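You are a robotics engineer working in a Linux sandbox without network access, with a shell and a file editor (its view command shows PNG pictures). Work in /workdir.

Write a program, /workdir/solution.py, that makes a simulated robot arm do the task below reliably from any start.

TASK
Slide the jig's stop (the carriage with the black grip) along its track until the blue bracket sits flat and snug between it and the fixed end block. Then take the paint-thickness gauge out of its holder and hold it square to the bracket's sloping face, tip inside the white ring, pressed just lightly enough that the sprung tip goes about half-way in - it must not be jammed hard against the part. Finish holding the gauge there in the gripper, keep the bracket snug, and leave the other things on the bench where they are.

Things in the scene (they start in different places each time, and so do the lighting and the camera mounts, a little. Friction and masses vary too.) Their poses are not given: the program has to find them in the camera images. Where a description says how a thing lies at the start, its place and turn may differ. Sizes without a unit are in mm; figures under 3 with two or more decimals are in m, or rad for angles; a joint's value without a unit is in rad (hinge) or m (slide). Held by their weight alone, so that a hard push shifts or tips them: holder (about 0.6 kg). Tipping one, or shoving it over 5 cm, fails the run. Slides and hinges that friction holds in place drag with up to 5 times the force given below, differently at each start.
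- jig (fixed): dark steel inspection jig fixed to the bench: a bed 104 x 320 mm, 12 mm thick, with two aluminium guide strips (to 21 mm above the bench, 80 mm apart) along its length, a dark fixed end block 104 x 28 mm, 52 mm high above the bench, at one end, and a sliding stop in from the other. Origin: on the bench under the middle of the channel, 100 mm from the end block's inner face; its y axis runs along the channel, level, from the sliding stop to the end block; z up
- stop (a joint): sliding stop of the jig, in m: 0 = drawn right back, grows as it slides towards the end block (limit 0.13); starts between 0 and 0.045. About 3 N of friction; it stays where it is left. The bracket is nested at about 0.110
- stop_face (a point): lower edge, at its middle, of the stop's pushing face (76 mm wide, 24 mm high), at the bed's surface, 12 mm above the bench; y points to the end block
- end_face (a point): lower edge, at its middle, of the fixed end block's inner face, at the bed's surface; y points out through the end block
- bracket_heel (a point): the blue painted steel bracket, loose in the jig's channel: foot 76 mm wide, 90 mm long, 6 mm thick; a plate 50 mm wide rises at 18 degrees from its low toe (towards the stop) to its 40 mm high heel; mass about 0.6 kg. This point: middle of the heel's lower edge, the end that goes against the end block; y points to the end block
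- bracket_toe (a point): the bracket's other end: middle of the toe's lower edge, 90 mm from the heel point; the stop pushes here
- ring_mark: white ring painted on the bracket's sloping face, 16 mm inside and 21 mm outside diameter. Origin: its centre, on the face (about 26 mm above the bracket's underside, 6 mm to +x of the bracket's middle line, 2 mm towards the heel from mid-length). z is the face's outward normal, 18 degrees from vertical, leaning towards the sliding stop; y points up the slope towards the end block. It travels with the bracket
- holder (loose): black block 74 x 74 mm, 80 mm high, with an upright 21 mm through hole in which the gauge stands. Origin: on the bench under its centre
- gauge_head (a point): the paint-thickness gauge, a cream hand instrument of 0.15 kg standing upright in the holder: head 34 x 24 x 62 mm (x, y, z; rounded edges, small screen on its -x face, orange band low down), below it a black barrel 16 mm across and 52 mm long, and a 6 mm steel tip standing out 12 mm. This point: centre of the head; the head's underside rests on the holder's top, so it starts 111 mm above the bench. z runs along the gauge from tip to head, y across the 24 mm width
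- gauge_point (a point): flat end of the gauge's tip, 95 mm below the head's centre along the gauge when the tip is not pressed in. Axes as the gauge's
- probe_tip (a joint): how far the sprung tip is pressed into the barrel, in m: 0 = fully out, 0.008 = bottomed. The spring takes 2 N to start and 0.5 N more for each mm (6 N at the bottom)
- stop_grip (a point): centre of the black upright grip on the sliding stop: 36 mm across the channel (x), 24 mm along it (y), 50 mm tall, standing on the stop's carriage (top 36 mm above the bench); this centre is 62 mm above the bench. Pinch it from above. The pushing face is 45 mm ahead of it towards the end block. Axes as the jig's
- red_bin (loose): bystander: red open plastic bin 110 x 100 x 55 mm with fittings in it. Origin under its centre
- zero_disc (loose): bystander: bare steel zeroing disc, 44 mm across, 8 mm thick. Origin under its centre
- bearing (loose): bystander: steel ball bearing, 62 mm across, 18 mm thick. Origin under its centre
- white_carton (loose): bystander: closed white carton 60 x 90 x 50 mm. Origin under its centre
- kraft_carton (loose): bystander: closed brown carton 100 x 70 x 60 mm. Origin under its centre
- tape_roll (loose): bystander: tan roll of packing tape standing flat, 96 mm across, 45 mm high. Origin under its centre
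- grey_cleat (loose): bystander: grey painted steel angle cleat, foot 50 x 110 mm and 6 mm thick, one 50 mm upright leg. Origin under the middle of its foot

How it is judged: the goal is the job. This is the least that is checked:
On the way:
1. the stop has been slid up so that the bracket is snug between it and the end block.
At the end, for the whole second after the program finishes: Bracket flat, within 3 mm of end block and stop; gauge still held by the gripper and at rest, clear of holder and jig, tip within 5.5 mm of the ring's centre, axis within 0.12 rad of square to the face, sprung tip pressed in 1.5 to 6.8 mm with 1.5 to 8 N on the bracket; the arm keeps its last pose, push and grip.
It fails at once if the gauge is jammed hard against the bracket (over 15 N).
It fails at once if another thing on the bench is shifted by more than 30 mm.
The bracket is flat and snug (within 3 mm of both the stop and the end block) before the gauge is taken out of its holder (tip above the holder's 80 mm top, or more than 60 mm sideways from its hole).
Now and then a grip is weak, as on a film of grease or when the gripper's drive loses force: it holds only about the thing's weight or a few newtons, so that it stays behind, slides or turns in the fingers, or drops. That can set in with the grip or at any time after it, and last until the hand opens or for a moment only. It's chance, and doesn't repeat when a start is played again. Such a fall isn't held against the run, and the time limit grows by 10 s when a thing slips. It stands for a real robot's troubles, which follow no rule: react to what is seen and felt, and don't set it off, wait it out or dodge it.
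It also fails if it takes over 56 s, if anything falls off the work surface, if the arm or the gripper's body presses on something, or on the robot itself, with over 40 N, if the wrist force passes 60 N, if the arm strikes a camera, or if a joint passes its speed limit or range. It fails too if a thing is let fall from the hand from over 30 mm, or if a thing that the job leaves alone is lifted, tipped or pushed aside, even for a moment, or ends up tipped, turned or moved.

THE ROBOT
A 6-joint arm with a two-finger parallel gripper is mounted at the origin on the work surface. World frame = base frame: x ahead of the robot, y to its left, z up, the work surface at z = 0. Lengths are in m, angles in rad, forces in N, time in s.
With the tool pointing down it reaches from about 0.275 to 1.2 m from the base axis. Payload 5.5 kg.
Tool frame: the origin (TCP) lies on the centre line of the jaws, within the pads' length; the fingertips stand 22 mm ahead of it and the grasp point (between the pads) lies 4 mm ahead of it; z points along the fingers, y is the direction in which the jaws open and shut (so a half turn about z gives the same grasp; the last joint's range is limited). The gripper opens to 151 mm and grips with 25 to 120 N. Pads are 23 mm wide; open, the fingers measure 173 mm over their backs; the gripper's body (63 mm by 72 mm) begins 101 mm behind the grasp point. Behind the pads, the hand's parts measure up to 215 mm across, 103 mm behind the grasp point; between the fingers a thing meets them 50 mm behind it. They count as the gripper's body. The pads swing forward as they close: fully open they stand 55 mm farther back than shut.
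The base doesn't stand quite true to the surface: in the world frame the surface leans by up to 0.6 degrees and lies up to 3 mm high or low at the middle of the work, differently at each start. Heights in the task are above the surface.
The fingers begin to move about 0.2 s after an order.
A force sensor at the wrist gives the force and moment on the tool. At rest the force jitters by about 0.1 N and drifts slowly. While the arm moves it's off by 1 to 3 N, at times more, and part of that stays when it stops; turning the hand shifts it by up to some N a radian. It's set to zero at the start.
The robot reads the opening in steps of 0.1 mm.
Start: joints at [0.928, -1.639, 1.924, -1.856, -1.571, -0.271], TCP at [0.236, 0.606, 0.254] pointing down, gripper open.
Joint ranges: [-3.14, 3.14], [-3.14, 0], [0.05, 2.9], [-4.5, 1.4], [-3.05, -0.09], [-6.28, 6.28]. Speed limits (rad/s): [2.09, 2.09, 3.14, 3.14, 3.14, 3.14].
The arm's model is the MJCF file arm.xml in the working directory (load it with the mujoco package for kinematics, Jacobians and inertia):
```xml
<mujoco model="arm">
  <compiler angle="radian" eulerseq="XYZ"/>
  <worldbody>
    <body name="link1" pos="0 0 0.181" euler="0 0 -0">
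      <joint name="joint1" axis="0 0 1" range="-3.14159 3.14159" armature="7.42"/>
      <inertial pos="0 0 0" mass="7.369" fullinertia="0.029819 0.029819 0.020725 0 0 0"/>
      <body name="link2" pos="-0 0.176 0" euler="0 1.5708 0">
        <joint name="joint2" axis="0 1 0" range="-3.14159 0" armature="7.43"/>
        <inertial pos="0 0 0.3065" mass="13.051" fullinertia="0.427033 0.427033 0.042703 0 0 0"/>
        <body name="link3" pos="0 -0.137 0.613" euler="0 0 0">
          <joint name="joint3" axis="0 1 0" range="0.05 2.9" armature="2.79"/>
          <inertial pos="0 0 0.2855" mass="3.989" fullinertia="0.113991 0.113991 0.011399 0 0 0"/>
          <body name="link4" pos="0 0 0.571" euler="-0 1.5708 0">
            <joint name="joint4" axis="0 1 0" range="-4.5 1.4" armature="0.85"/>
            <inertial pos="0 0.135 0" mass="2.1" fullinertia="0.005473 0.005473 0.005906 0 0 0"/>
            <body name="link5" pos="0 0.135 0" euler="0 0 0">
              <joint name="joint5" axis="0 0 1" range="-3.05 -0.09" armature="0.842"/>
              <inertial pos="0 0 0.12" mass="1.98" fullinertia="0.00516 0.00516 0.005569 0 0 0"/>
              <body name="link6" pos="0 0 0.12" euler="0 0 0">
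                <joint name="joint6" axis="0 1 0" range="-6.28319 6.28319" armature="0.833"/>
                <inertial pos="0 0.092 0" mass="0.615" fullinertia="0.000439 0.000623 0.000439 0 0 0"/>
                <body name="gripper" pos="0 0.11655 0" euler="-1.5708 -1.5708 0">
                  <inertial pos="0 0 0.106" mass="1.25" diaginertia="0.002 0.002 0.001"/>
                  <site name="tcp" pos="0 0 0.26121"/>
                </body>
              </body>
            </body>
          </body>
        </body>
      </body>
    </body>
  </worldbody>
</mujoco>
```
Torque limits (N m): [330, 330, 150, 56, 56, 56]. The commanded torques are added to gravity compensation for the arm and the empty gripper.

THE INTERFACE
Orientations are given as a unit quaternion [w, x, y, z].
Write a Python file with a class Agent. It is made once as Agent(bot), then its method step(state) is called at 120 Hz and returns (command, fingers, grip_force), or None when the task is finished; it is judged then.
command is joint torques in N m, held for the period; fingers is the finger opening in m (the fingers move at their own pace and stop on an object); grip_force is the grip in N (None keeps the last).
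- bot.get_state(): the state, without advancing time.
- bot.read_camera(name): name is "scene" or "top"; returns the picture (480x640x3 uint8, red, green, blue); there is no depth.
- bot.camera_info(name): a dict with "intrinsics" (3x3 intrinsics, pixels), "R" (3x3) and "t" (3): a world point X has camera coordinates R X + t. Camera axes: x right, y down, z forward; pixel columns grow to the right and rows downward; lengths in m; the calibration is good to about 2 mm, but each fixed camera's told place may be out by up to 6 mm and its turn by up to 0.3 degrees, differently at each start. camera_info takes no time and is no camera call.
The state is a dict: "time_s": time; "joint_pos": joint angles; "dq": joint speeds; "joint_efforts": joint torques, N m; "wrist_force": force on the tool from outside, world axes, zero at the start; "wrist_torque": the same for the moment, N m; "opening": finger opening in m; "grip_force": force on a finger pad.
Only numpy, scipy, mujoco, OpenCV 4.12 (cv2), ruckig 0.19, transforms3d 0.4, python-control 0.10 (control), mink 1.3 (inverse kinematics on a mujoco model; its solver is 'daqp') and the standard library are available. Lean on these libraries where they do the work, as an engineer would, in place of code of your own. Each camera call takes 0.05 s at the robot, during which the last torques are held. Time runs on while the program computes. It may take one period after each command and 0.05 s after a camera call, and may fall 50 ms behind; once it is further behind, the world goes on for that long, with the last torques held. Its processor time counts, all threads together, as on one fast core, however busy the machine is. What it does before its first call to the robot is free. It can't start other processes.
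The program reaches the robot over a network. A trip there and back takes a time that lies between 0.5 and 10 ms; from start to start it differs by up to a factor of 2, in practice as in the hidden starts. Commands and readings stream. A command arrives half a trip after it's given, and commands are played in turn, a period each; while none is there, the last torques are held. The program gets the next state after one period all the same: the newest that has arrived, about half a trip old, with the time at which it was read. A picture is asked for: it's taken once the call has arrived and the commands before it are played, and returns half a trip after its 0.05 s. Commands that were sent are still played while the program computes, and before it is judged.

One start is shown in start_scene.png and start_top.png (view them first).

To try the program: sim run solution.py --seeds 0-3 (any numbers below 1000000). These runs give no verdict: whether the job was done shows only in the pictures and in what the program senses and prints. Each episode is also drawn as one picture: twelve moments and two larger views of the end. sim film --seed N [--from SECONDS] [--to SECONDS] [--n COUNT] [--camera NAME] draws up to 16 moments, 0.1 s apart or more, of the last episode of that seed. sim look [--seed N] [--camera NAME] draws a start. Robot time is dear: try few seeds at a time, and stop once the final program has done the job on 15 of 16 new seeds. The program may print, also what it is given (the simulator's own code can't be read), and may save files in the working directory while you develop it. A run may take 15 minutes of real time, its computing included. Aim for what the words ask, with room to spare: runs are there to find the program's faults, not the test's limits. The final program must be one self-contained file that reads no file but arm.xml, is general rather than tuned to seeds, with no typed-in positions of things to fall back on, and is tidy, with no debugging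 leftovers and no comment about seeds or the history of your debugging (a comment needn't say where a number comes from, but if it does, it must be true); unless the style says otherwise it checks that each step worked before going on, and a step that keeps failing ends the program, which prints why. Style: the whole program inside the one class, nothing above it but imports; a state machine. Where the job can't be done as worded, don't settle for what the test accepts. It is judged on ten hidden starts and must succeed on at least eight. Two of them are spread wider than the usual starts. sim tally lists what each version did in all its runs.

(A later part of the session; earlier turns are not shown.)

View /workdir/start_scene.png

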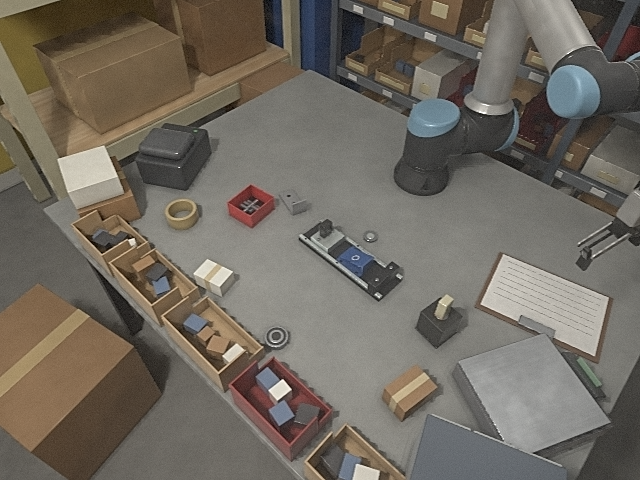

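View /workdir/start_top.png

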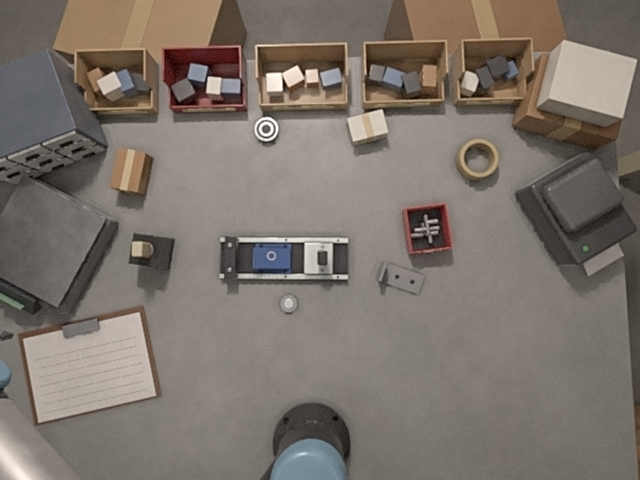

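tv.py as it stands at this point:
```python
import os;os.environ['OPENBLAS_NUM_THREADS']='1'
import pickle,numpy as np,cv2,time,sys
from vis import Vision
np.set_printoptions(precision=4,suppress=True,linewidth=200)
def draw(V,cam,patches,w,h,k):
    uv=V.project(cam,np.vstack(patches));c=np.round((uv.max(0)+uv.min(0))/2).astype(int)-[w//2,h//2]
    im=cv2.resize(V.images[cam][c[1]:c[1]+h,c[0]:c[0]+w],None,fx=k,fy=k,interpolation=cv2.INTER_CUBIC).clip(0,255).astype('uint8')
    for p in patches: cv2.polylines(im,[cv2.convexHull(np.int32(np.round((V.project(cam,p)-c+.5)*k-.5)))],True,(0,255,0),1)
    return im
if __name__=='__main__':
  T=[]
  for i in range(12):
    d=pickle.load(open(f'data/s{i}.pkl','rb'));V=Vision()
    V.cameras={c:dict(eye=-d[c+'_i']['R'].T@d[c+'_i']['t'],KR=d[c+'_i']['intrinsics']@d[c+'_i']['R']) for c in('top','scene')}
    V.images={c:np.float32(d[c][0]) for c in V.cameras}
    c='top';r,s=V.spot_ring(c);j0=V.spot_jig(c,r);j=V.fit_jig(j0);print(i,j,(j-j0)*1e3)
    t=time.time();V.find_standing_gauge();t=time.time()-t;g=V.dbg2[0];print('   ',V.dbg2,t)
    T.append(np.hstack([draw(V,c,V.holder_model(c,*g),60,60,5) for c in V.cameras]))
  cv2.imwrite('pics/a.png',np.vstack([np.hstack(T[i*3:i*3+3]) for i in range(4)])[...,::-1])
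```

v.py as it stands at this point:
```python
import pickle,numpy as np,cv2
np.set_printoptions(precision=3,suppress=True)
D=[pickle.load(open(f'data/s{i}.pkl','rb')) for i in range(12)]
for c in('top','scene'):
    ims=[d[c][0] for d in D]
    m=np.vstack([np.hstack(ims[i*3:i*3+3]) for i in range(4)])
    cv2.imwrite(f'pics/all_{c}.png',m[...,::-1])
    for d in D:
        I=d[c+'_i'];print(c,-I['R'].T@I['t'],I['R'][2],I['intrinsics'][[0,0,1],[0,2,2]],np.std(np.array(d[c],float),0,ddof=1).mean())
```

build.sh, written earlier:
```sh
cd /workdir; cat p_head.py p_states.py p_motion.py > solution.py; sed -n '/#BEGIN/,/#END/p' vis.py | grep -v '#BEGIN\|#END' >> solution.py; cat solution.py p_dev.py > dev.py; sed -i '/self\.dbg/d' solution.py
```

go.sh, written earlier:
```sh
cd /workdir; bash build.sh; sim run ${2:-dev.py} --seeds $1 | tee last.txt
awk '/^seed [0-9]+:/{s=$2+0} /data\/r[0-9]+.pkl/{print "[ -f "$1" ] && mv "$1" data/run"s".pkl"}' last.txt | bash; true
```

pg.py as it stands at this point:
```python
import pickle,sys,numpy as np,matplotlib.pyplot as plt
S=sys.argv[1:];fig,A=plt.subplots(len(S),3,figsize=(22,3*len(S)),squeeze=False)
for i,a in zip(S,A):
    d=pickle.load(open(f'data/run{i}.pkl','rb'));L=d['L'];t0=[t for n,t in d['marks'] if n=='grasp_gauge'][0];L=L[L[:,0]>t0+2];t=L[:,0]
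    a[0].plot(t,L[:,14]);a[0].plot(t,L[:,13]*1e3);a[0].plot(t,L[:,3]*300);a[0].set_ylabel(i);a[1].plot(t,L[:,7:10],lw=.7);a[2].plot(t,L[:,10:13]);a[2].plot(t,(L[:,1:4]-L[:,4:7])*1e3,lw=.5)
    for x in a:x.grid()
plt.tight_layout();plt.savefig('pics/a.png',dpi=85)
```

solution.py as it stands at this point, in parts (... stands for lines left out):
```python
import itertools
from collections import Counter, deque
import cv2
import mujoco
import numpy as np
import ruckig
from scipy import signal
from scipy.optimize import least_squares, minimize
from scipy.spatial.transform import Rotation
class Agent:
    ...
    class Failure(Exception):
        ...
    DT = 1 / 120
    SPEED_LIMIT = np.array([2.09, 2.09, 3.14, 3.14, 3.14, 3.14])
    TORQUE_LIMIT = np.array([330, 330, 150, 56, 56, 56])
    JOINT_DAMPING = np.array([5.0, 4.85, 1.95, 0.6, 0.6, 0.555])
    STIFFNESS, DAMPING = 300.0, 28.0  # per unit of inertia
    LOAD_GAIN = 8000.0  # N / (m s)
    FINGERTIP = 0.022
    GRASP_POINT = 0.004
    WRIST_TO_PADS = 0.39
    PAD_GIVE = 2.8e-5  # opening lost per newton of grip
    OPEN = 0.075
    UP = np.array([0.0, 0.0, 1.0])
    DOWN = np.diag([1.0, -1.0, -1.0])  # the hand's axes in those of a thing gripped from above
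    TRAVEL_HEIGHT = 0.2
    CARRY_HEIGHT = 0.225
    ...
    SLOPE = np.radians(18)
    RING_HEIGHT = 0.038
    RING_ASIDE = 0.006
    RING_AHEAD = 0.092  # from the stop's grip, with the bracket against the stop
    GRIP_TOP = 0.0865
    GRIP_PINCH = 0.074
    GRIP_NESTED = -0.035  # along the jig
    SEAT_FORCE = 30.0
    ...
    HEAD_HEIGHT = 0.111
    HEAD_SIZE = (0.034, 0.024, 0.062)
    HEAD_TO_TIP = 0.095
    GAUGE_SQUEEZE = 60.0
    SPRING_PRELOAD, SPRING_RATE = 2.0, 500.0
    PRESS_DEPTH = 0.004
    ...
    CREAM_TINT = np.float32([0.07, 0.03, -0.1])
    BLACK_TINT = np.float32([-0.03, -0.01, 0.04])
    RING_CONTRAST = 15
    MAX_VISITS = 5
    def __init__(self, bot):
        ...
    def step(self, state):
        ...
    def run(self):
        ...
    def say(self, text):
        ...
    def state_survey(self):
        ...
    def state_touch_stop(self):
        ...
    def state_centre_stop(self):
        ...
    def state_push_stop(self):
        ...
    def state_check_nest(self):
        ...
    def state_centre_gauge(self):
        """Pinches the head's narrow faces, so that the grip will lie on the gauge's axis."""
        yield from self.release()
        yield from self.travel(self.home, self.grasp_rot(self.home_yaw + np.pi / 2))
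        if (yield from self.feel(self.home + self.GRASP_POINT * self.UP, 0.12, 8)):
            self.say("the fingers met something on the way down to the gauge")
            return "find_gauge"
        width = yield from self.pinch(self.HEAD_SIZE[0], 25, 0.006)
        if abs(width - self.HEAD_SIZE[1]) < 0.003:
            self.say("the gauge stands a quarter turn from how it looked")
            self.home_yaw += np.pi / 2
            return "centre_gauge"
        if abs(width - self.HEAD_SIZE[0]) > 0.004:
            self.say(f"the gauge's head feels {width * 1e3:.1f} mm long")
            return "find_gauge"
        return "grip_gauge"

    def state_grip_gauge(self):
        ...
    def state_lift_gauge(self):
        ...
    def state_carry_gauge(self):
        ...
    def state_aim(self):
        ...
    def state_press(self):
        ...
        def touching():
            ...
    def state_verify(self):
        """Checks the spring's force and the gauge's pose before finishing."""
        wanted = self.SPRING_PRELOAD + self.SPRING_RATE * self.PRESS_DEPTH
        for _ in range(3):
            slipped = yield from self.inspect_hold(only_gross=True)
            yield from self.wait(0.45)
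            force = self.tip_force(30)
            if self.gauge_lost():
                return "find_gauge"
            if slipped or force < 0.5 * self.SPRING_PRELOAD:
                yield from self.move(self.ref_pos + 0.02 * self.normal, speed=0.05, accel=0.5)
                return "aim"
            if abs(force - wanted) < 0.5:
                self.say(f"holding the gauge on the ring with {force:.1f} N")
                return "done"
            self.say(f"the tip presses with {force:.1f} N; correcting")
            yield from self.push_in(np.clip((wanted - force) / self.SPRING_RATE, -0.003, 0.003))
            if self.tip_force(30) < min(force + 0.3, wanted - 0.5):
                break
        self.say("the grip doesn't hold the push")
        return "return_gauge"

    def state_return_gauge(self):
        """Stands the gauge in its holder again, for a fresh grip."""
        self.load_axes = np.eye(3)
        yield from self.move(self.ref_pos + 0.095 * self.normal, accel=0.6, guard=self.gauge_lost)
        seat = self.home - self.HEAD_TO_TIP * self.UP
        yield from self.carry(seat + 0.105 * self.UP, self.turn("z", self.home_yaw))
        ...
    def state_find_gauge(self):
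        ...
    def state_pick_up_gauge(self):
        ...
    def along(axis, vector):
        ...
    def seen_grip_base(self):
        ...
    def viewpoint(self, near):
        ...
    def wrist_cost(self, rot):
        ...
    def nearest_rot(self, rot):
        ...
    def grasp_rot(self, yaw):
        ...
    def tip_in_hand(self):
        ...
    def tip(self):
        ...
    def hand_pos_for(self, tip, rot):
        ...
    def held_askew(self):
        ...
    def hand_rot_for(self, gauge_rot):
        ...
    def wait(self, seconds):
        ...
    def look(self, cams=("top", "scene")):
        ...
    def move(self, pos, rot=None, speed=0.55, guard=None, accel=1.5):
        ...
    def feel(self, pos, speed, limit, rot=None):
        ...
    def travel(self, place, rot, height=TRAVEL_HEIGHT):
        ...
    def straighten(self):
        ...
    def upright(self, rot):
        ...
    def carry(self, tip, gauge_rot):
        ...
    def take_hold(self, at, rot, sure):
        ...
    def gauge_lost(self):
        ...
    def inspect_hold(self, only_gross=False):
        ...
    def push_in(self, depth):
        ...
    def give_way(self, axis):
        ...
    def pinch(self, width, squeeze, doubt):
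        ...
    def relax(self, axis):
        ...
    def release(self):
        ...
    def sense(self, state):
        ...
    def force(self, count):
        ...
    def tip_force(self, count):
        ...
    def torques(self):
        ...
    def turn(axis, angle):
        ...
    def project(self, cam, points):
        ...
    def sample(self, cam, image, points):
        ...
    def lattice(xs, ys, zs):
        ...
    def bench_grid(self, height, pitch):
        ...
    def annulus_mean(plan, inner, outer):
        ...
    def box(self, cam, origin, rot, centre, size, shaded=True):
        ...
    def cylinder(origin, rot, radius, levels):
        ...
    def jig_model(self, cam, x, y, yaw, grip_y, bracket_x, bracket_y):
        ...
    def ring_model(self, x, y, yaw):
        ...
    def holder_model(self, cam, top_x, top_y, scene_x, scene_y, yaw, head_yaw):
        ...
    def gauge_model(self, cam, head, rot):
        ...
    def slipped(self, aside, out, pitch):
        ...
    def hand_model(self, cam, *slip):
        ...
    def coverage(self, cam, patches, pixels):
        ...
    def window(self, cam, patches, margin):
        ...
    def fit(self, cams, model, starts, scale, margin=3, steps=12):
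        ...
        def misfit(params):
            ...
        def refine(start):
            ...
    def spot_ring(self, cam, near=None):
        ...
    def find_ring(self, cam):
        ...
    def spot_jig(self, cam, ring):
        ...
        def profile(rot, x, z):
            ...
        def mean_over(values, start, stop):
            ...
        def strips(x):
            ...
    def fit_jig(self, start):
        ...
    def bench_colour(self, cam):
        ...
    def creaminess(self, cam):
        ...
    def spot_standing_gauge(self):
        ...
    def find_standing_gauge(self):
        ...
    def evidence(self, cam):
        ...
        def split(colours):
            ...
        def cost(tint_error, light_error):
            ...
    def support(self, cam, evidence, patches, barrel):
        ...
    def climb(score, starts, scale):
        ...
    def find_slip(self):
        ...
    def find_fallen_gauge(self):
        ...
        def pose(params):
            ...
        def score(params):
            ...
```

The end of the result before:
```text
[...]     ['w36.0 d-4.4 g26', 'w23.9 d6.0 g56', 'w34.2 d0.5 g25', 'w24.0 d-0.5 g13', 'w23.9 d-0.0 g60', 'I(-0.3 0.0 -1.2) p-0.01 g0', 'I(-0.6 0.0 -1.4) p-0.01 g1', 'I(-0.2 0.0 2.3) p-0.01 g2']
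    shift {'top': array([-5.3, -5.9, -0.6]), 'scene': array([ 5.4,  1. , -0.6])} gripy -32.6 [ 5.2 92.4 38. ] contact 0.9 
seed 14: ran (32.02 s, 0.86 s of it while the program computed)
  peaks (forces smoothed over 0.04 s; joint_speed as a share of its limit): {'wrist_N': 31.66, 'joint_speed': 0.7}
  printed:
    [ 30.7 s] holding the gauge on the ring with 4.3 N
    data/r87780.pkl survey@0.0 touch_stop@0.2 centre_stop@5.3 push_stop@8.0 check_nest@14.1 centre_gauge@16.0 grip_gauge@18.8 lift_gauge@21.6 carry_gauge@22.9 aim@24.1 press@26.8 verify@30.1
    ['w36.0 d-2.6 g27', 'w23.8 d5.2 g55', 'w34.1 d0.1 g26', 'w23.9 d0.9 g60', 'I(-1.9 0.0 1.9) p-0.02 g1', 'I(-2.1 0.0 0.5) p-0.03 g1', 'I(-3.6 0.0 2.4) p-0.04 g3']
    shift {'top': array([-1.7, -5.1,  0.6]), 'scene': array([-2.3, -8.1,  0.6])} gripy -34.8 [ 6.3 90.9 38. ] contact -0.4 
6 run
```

```bash
cd /workdir; cat > ev.py <<'E'
from tv import *
T=[]
for i in sys.argv[1:]:
    s=pickle.load(open(f'data/run{i}.pkl','rb'))['shots'][-1];V=Vision();V.cameras=s['cameras'];c='scene'
    uv=V.project(c,s['ring']-s['shift'][c])-[0,8]
    im=cv2.resize(cv2.getRectSubPix(s['images'][c],(40,48),tuple(np.round(uv)+.5)),None,fx=7,fy=7,interpolation=cv2.INTER_CUBIC);cv2.putText(im,i,(5,25),0,.9,(255,255,0),2);T.append(im)
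while len(T)%6:T.append(T[0]*0)
cv2.imwrite('pics/a.png',np.vstack([np.hstack(T[k:k+6]) for k in range(0,len(T),6)])[...,::-1])
E
python ev.py 9 10 11 12 13 14; cp $(grep 'seed 14 drawn' last.txt | awk '{print $NF}') pics/b.png
cat > f_crook.py <<'E'
Dev=Agent
class Agent(Dev):
    n=0
    def pinch(s,w,sq,d):
        if sq==s.GAUGE_SQUEEZE and not s.n:
            s.n=1;R=s.ref_rot
            yield from s.move(s.ref_pos+[0,0,.014]+.004*R[:,0],R@s.turn('y',.15));s.off=.004*R[:,0]
        return (yield from super().pinch(w,sq,d))
    def take_hold(s,*a,**k):
        if s.n==1:s.home-=s.off;s.n=2
        super().take_hold(*a,**k)
    def __init__(s,b):
        super().__init__(b);v=s.state_verify
        def w():
            r=yield from v()
            if r=='done' and s.n==2:
                print('held',s.held_at*1e3,'tip',s.tip_in_hand()*1e3,'true tip',s.turn('y',.15).T@[-4,0,113]);s.n=3;return 'return_gauge'
            return r
        s.state_verify=w
E
cat > f_drop.py <<'E'
Dev=Agent
class Agent(Dev):
    n=0
    def __init__(s,b):
        super().__init__(b);v=s.state_carry_gauge
        def w():
            if not s.n:
                s.n=1;p=s.ref_pos+[.0,-.17*np.sign(s.home[1]),0];p[0]=.42
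                R=s.turn('z',np.random.uniform(0,6.28));R=R@s.turn('x',.3)@R.T@s.ref_rot
                yield from s.move(p,R);yield from s.feel(np.r_[p[:2],.103],.08,4);s.fingers=.11;yield from s.wait(.5)
                yield from s.move(p);s.fingers=0;yield from s.wait(.9);return 'find_gauge'
            return (yield from v())
        s.state_carry_gauge=w
E
cat >> build.sh <<'E'
for f in crook drop; do cat dev.py f_$f.py > dev_$f.py; done
E
bash go.sh 12-13 dev_crook.py | grep -v drawn;  bash go.sh 6-7 dev_drop.py
```

View /workdir/pics/a.png

View /workdir/pics/b.png

```text
seed 12: ran (55.59 s, 0.61 s of it while the program computed)
  peaks (forces smoothed over 0.04 s; joint_speed as a share of its limit): {'wrist_N': 29.76, 'joint_speed': 0.7}
  printed:
    [ 25.6 s] the tip is 24 mm from where it was thought to be
    [ 31.0 s] holding the gauge on the ring with 4.0 N
    held [-5.2  0.  15.4] tip [-21.5   0.  109. ] true tip [-20.8   0.  111.1]
    data/r186952.pkl survey@0.0 touch_stop@0.2 centre_stop@4.6 push_stop@7.3 check_nest@13.1 centre_gauge@15.4 grip_gauge@18.1 lift_gauge@21.3 carry_gauge@22.4 aim@24.1 press@27.1 verify@30.3 return_gauge@31.0 centre_gauge@37.2 grip_gauge@41.7 lift_gauge@44.4 carry_gauge@45.7 aim@47.4 press@50.1
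    ['w36.1 d1.1 g29', 'w23.9 d4.8 g55', 'w34.2 d-0.7 g26', 'w23.9 d0.5 g60', 'I(-20.6 0.0 -11.5) p-0.15 g97', 'I(-1.1 0.0 0.8) p-0.02 g0', 'I(0.6 0.0 2.6) p0.01 g3', 'w34.2 d0.0 g26', 'w23.9 d0.3 g60', 'I(-1.1 0.0 -0.6) p-0.01 g0', 'I(-0.6 0.0 0.5) p-0.00 g0']
    shift {'top': array([ 0.2, -4.9,  1. ]), 'scene': array([-3.6,  0.5,  1. ])} gripy -34.9 [ 5.6 91.9 38. ] contact -0.5 
    [ 54.3 s] holding the gauge on the ring with 4.2 N
    data/r186952.pkl survey@0.0 touch_stop@0.2 centre_stop@4.6 push_stop@7.3 check_nest@13.1 centre_gauge@15.4 grip_gauge@18.1 lift_gauge@21.3 carry_gauge@22.4 aim@24.1 press@27.1 verify@30.3 return_gauge@31.0 centre_gauge@37.2 grip_gauge@41.7 lift_gauge@44.4 carry_gauge@45.7 aim@47.4 press@50.1 verify@53.6
    ['w36.1 d1.1 g29', 'w23.9 d4.8 g55', 'w34.2 d-0.7 g26', 'w23.9 d0.5 g60', 'I(-20.6 0.0 -11.5) p-0.15 g97', 'I(-1.1 0.0 0.8) p-0.02 g0', 'I(0.6 0.0 2.6) p0.01 g3', 'w34.2 d0.0 g26', 'w23.9 d0.3 g60', 'I(-1.1 0.0 -0.6) p-0.01 g0', 'I(-0.6 0.0 0.5) p-0.00 g0', 'I(0.3 0.0 3.3) p0.01 g4']
    shift {'top': array([ 0.2, -4.9,  1. ]), 'scene': array([-3.6,  0.5,  1. ])} gripy -34.9 [ 5.6 91.9 38. ] contact -2.0 
seed 13: ran (54.87 s, 0.72 s of it while the program computed)
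  peaks (forces smoothed over 0.04 s; joint_speed as a share of its limit): {'wrist_N': 30.62, 'joint_speed': 0.71}
  printed:
    [ 25.9 s] the tip is 24 mm from where it was thought to be
    [ 31.0 s] holding the gauge on the ring with 4.0 N
    held [-6.3  0.  18.4] tip [-21.8   0.  112.1] true tip [-20.8   0.  111.1]
    data/r39848.pkl survey@0.0 touch_stop@0.2 centre_stop@5.0 push_stop@7.7 check_nest@13.6 centre_gauge@15.8 grip_gauge@18.5 lift_gauge@21.7 carry_gauge@22.9 aim@24.4 press@27.3 verify@30.3 return_gauge@31.0 centre_gauge@37.2 grip_gauge@41.6 lift_gauge@44.4 carry_gauge@45.6 aim@47.1 press@49.9
    ['w36.0 d-4.4 g26', 'w23.9 d6.0 g56', 'w34.2 d0.4 g25', 'w23.8 d-0.4 g60', 'I(-19.9 0.0 -13.8) p-0.14 g125', 'I(-2.0 0.0 1.4) p-0.02 g1', 'I(0.5 0.0 2.3) p-0.00 g3', 'w34.1 d0.3 g26', 'w23.9 d-0.0 g60', 'I(-0.2 0.0 -1.7) p-0.01 g1', 'I(-0.6 0.0 -1.1) p-0.02 g1']
    shift {'top': array([-5.3, -5.9, -0.6]), 'scene': array([ 5.4,  1. , -0.6])} gripy -32.7 [ 5.2 92.4 38. ] contact 1.0 
    [ 53.6 s] holding the gauge on the ring with 4.0 N
    data/r39848.pkl survey@0.0 touch_stop@0.2 centre_stop@5.0 push_stop@7.7 check_nest@13.6 centre_gauge@15.8 grip_gauge@18.5 lift_gauge@21.7 carry_gauge@22.9 aim@24.4 press@27.3 verify@30.3 return_gauge@31.0 centre_gauge@37.2 grip_gauge@41.6 lift_gauge@44.4 carry_gauge@45.6 aim@47.1 press@49.9 verify@52.9
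    ['w36.0 d-4.4 g26', 'w23.9 d6.0 g56', 'w34.2 d0.4 g25', 'w23.8 d-0.4 g60', 'I(-19.9 0.0 -13.8) p-0.14 g125', 'I(-2.0 0.0 1.4) p-0.02 g1', 'I(0.5 0.0 2.3) p-0.00 g3', 'w34.1 d0.3 g26', 'w23.9 d-0.0 g60', 'I(-0.2 0.0 -1.7) p-0.01 g1', 'I(-0.6 0.0 -1.1) p-0.02 g1', 'I(0.8 0.0 2.3) p-0.00 g2']
    shift {'top': array([-5.3, -5.9, -0.6]), 'scene': array([ 5.4,  1. , -0.6])} gripy -32.7 [ 5.2 92.4 38. ] contact 0.9 
2 run
seed 6: ran (34.72 s, 3.38 s of it while the program computed)
  peaks (forces smoothed over 0.04 s; joint_speed as a share of its limit): {'wrist_N': 30.6, 'joint_speed': 0.7}
  printed:
    [ 27.3 s] the gauge slipped out of the fingers
    [ 29.3 s] can't find the gauge
    [ 30.0 s] can't find the gauge
    [ 30.8 s] can't find the gauge
    [ 31.7 s] can't find the gauge
    [ 32.7 s] can't find the gauge
    [ 32.7 s] giving up in find_gauge: the step keeps failing
    data/r478802.pkl survey@0.0 touch_stop@0.2 centre_stop@4.9 push_stop@7.6 check_nest@13.6 centre_gauge@15.8 grip_gauge@18.4 lift_gauge@21.1 find_gauge@27.3 find_gauge@29.3 find_gauge@30.0 find_gauge@30.8 find_gauge@31.7
    ['w36.0 d0.5 g28', 'w23.9 d-1.0 g56', 'w34.5 d0.3 g25', 'w24.0 d-1.0 g60']
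    shift {'top': array([0.6, 1. , 1.3]), 'scene': array([-1.1,  3.7,  1.3])} gripy -34.8 [ 7.6 91.5 38. ] contact nan [array([ 456.7,  208.8,   19.9, 1822.5,  -99.9,  -45.8])]
seed 7: stopped at 66.00 s: out of time (66.0 s, 1.56 s of it while the program computed)
  peaks (forces smoothed over 0.04 s; joint_speed as a share of its limit): {'wrist_N': 30.76, 'joint_speed': 0.72}
  printed:
    [ 27.4 s] the gauge slipped out of the fingers
    [ 37.3 s] the gauge slipped out of the fingers
    data/r242583.pkl survey@0.0 touch_stop@0.2 centre_stop@4.6 push_stop@7.3 check_nest@13.4 centre_gauge@15.9 grip_gauge@18.6 lift_gauge@21.3 find_gauge@27.4 pick_up_gauge@29.4 lift_gauge@36.7 find_gauge@37.3 pick_up_gauge@40.6 lift_gauge@47.7 carry_gauge@49.7
    ['w36.0 d-0.0 g28', 'w23.9 d-1.0 g56', 'w34.2 d-2.2 g25', 'w23.9 d-0.9 g60', 'w33.8 d3.0 g14', 'w33.1 d3.0 g61']
    shift {'top': array([0.3, 1.6, 0.2]), 'scene': array([ 6.4, -1.2,  0.2])} gripy -34.2 [ 6.2 91.9 38. ] contact nan [array([ 388.6,  207.8,   12.5, 5416.8,  307. ,  208.1])]
    [ 53.9 s] the tip is 58 mm from where it was thought to be
    [ 56.1 s] the tip is 47 mm from where it was thought to be
    data/r242583.pkl survey@0.0 touch_stop@0.2 centre_stop@4.6 push_stop@7.3 check_nest@13.4 centre_gauge@15.9 grip_gauge@18.6 lift_gauge@21.3 find_gauge@27.4 pick_up_gauge@29.4 lift_gauge@36.7 find_gauge@37.3 pick_up_gauge@40.6 lift_gauge@47.7 carry_gauge@49.7 aim@52.4 press@58.1
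    ['w36.0 d-0.0 g28', 'w23.9 d-1.0 g56', 'w34.2 d-2.2 g25', 'w23.9 d-0.9 g60', 'w33.8 d3.0 g14', 'w33.1 d3.0 g61', 'I(0.0 -56.4 15.1) p-0.61 g42', 'I(-0.0 46.8 7.4) p0.55 g68']
    shift {'top': array([0.3, 1.6, 0.2]), 'scene': array([ 6.4, -1.2,  0.2])} gripy -34.2 [ 6.2 91.9 38. ] contact nan [array([ 388.6,  207.8,   12.5, 5416.8,  307. ,  208.1])]
    [ 62.0 s] the tip is 21 mm from where it was thought to be
    [ 65.4 s] the tip is 68 mm from where it was thought to be
seed 6 drawn, picture: /workdir/pics/film_35_6.png
seed 7 drawn, picture: /workdir/pics/film_35_7.png
2 run
```

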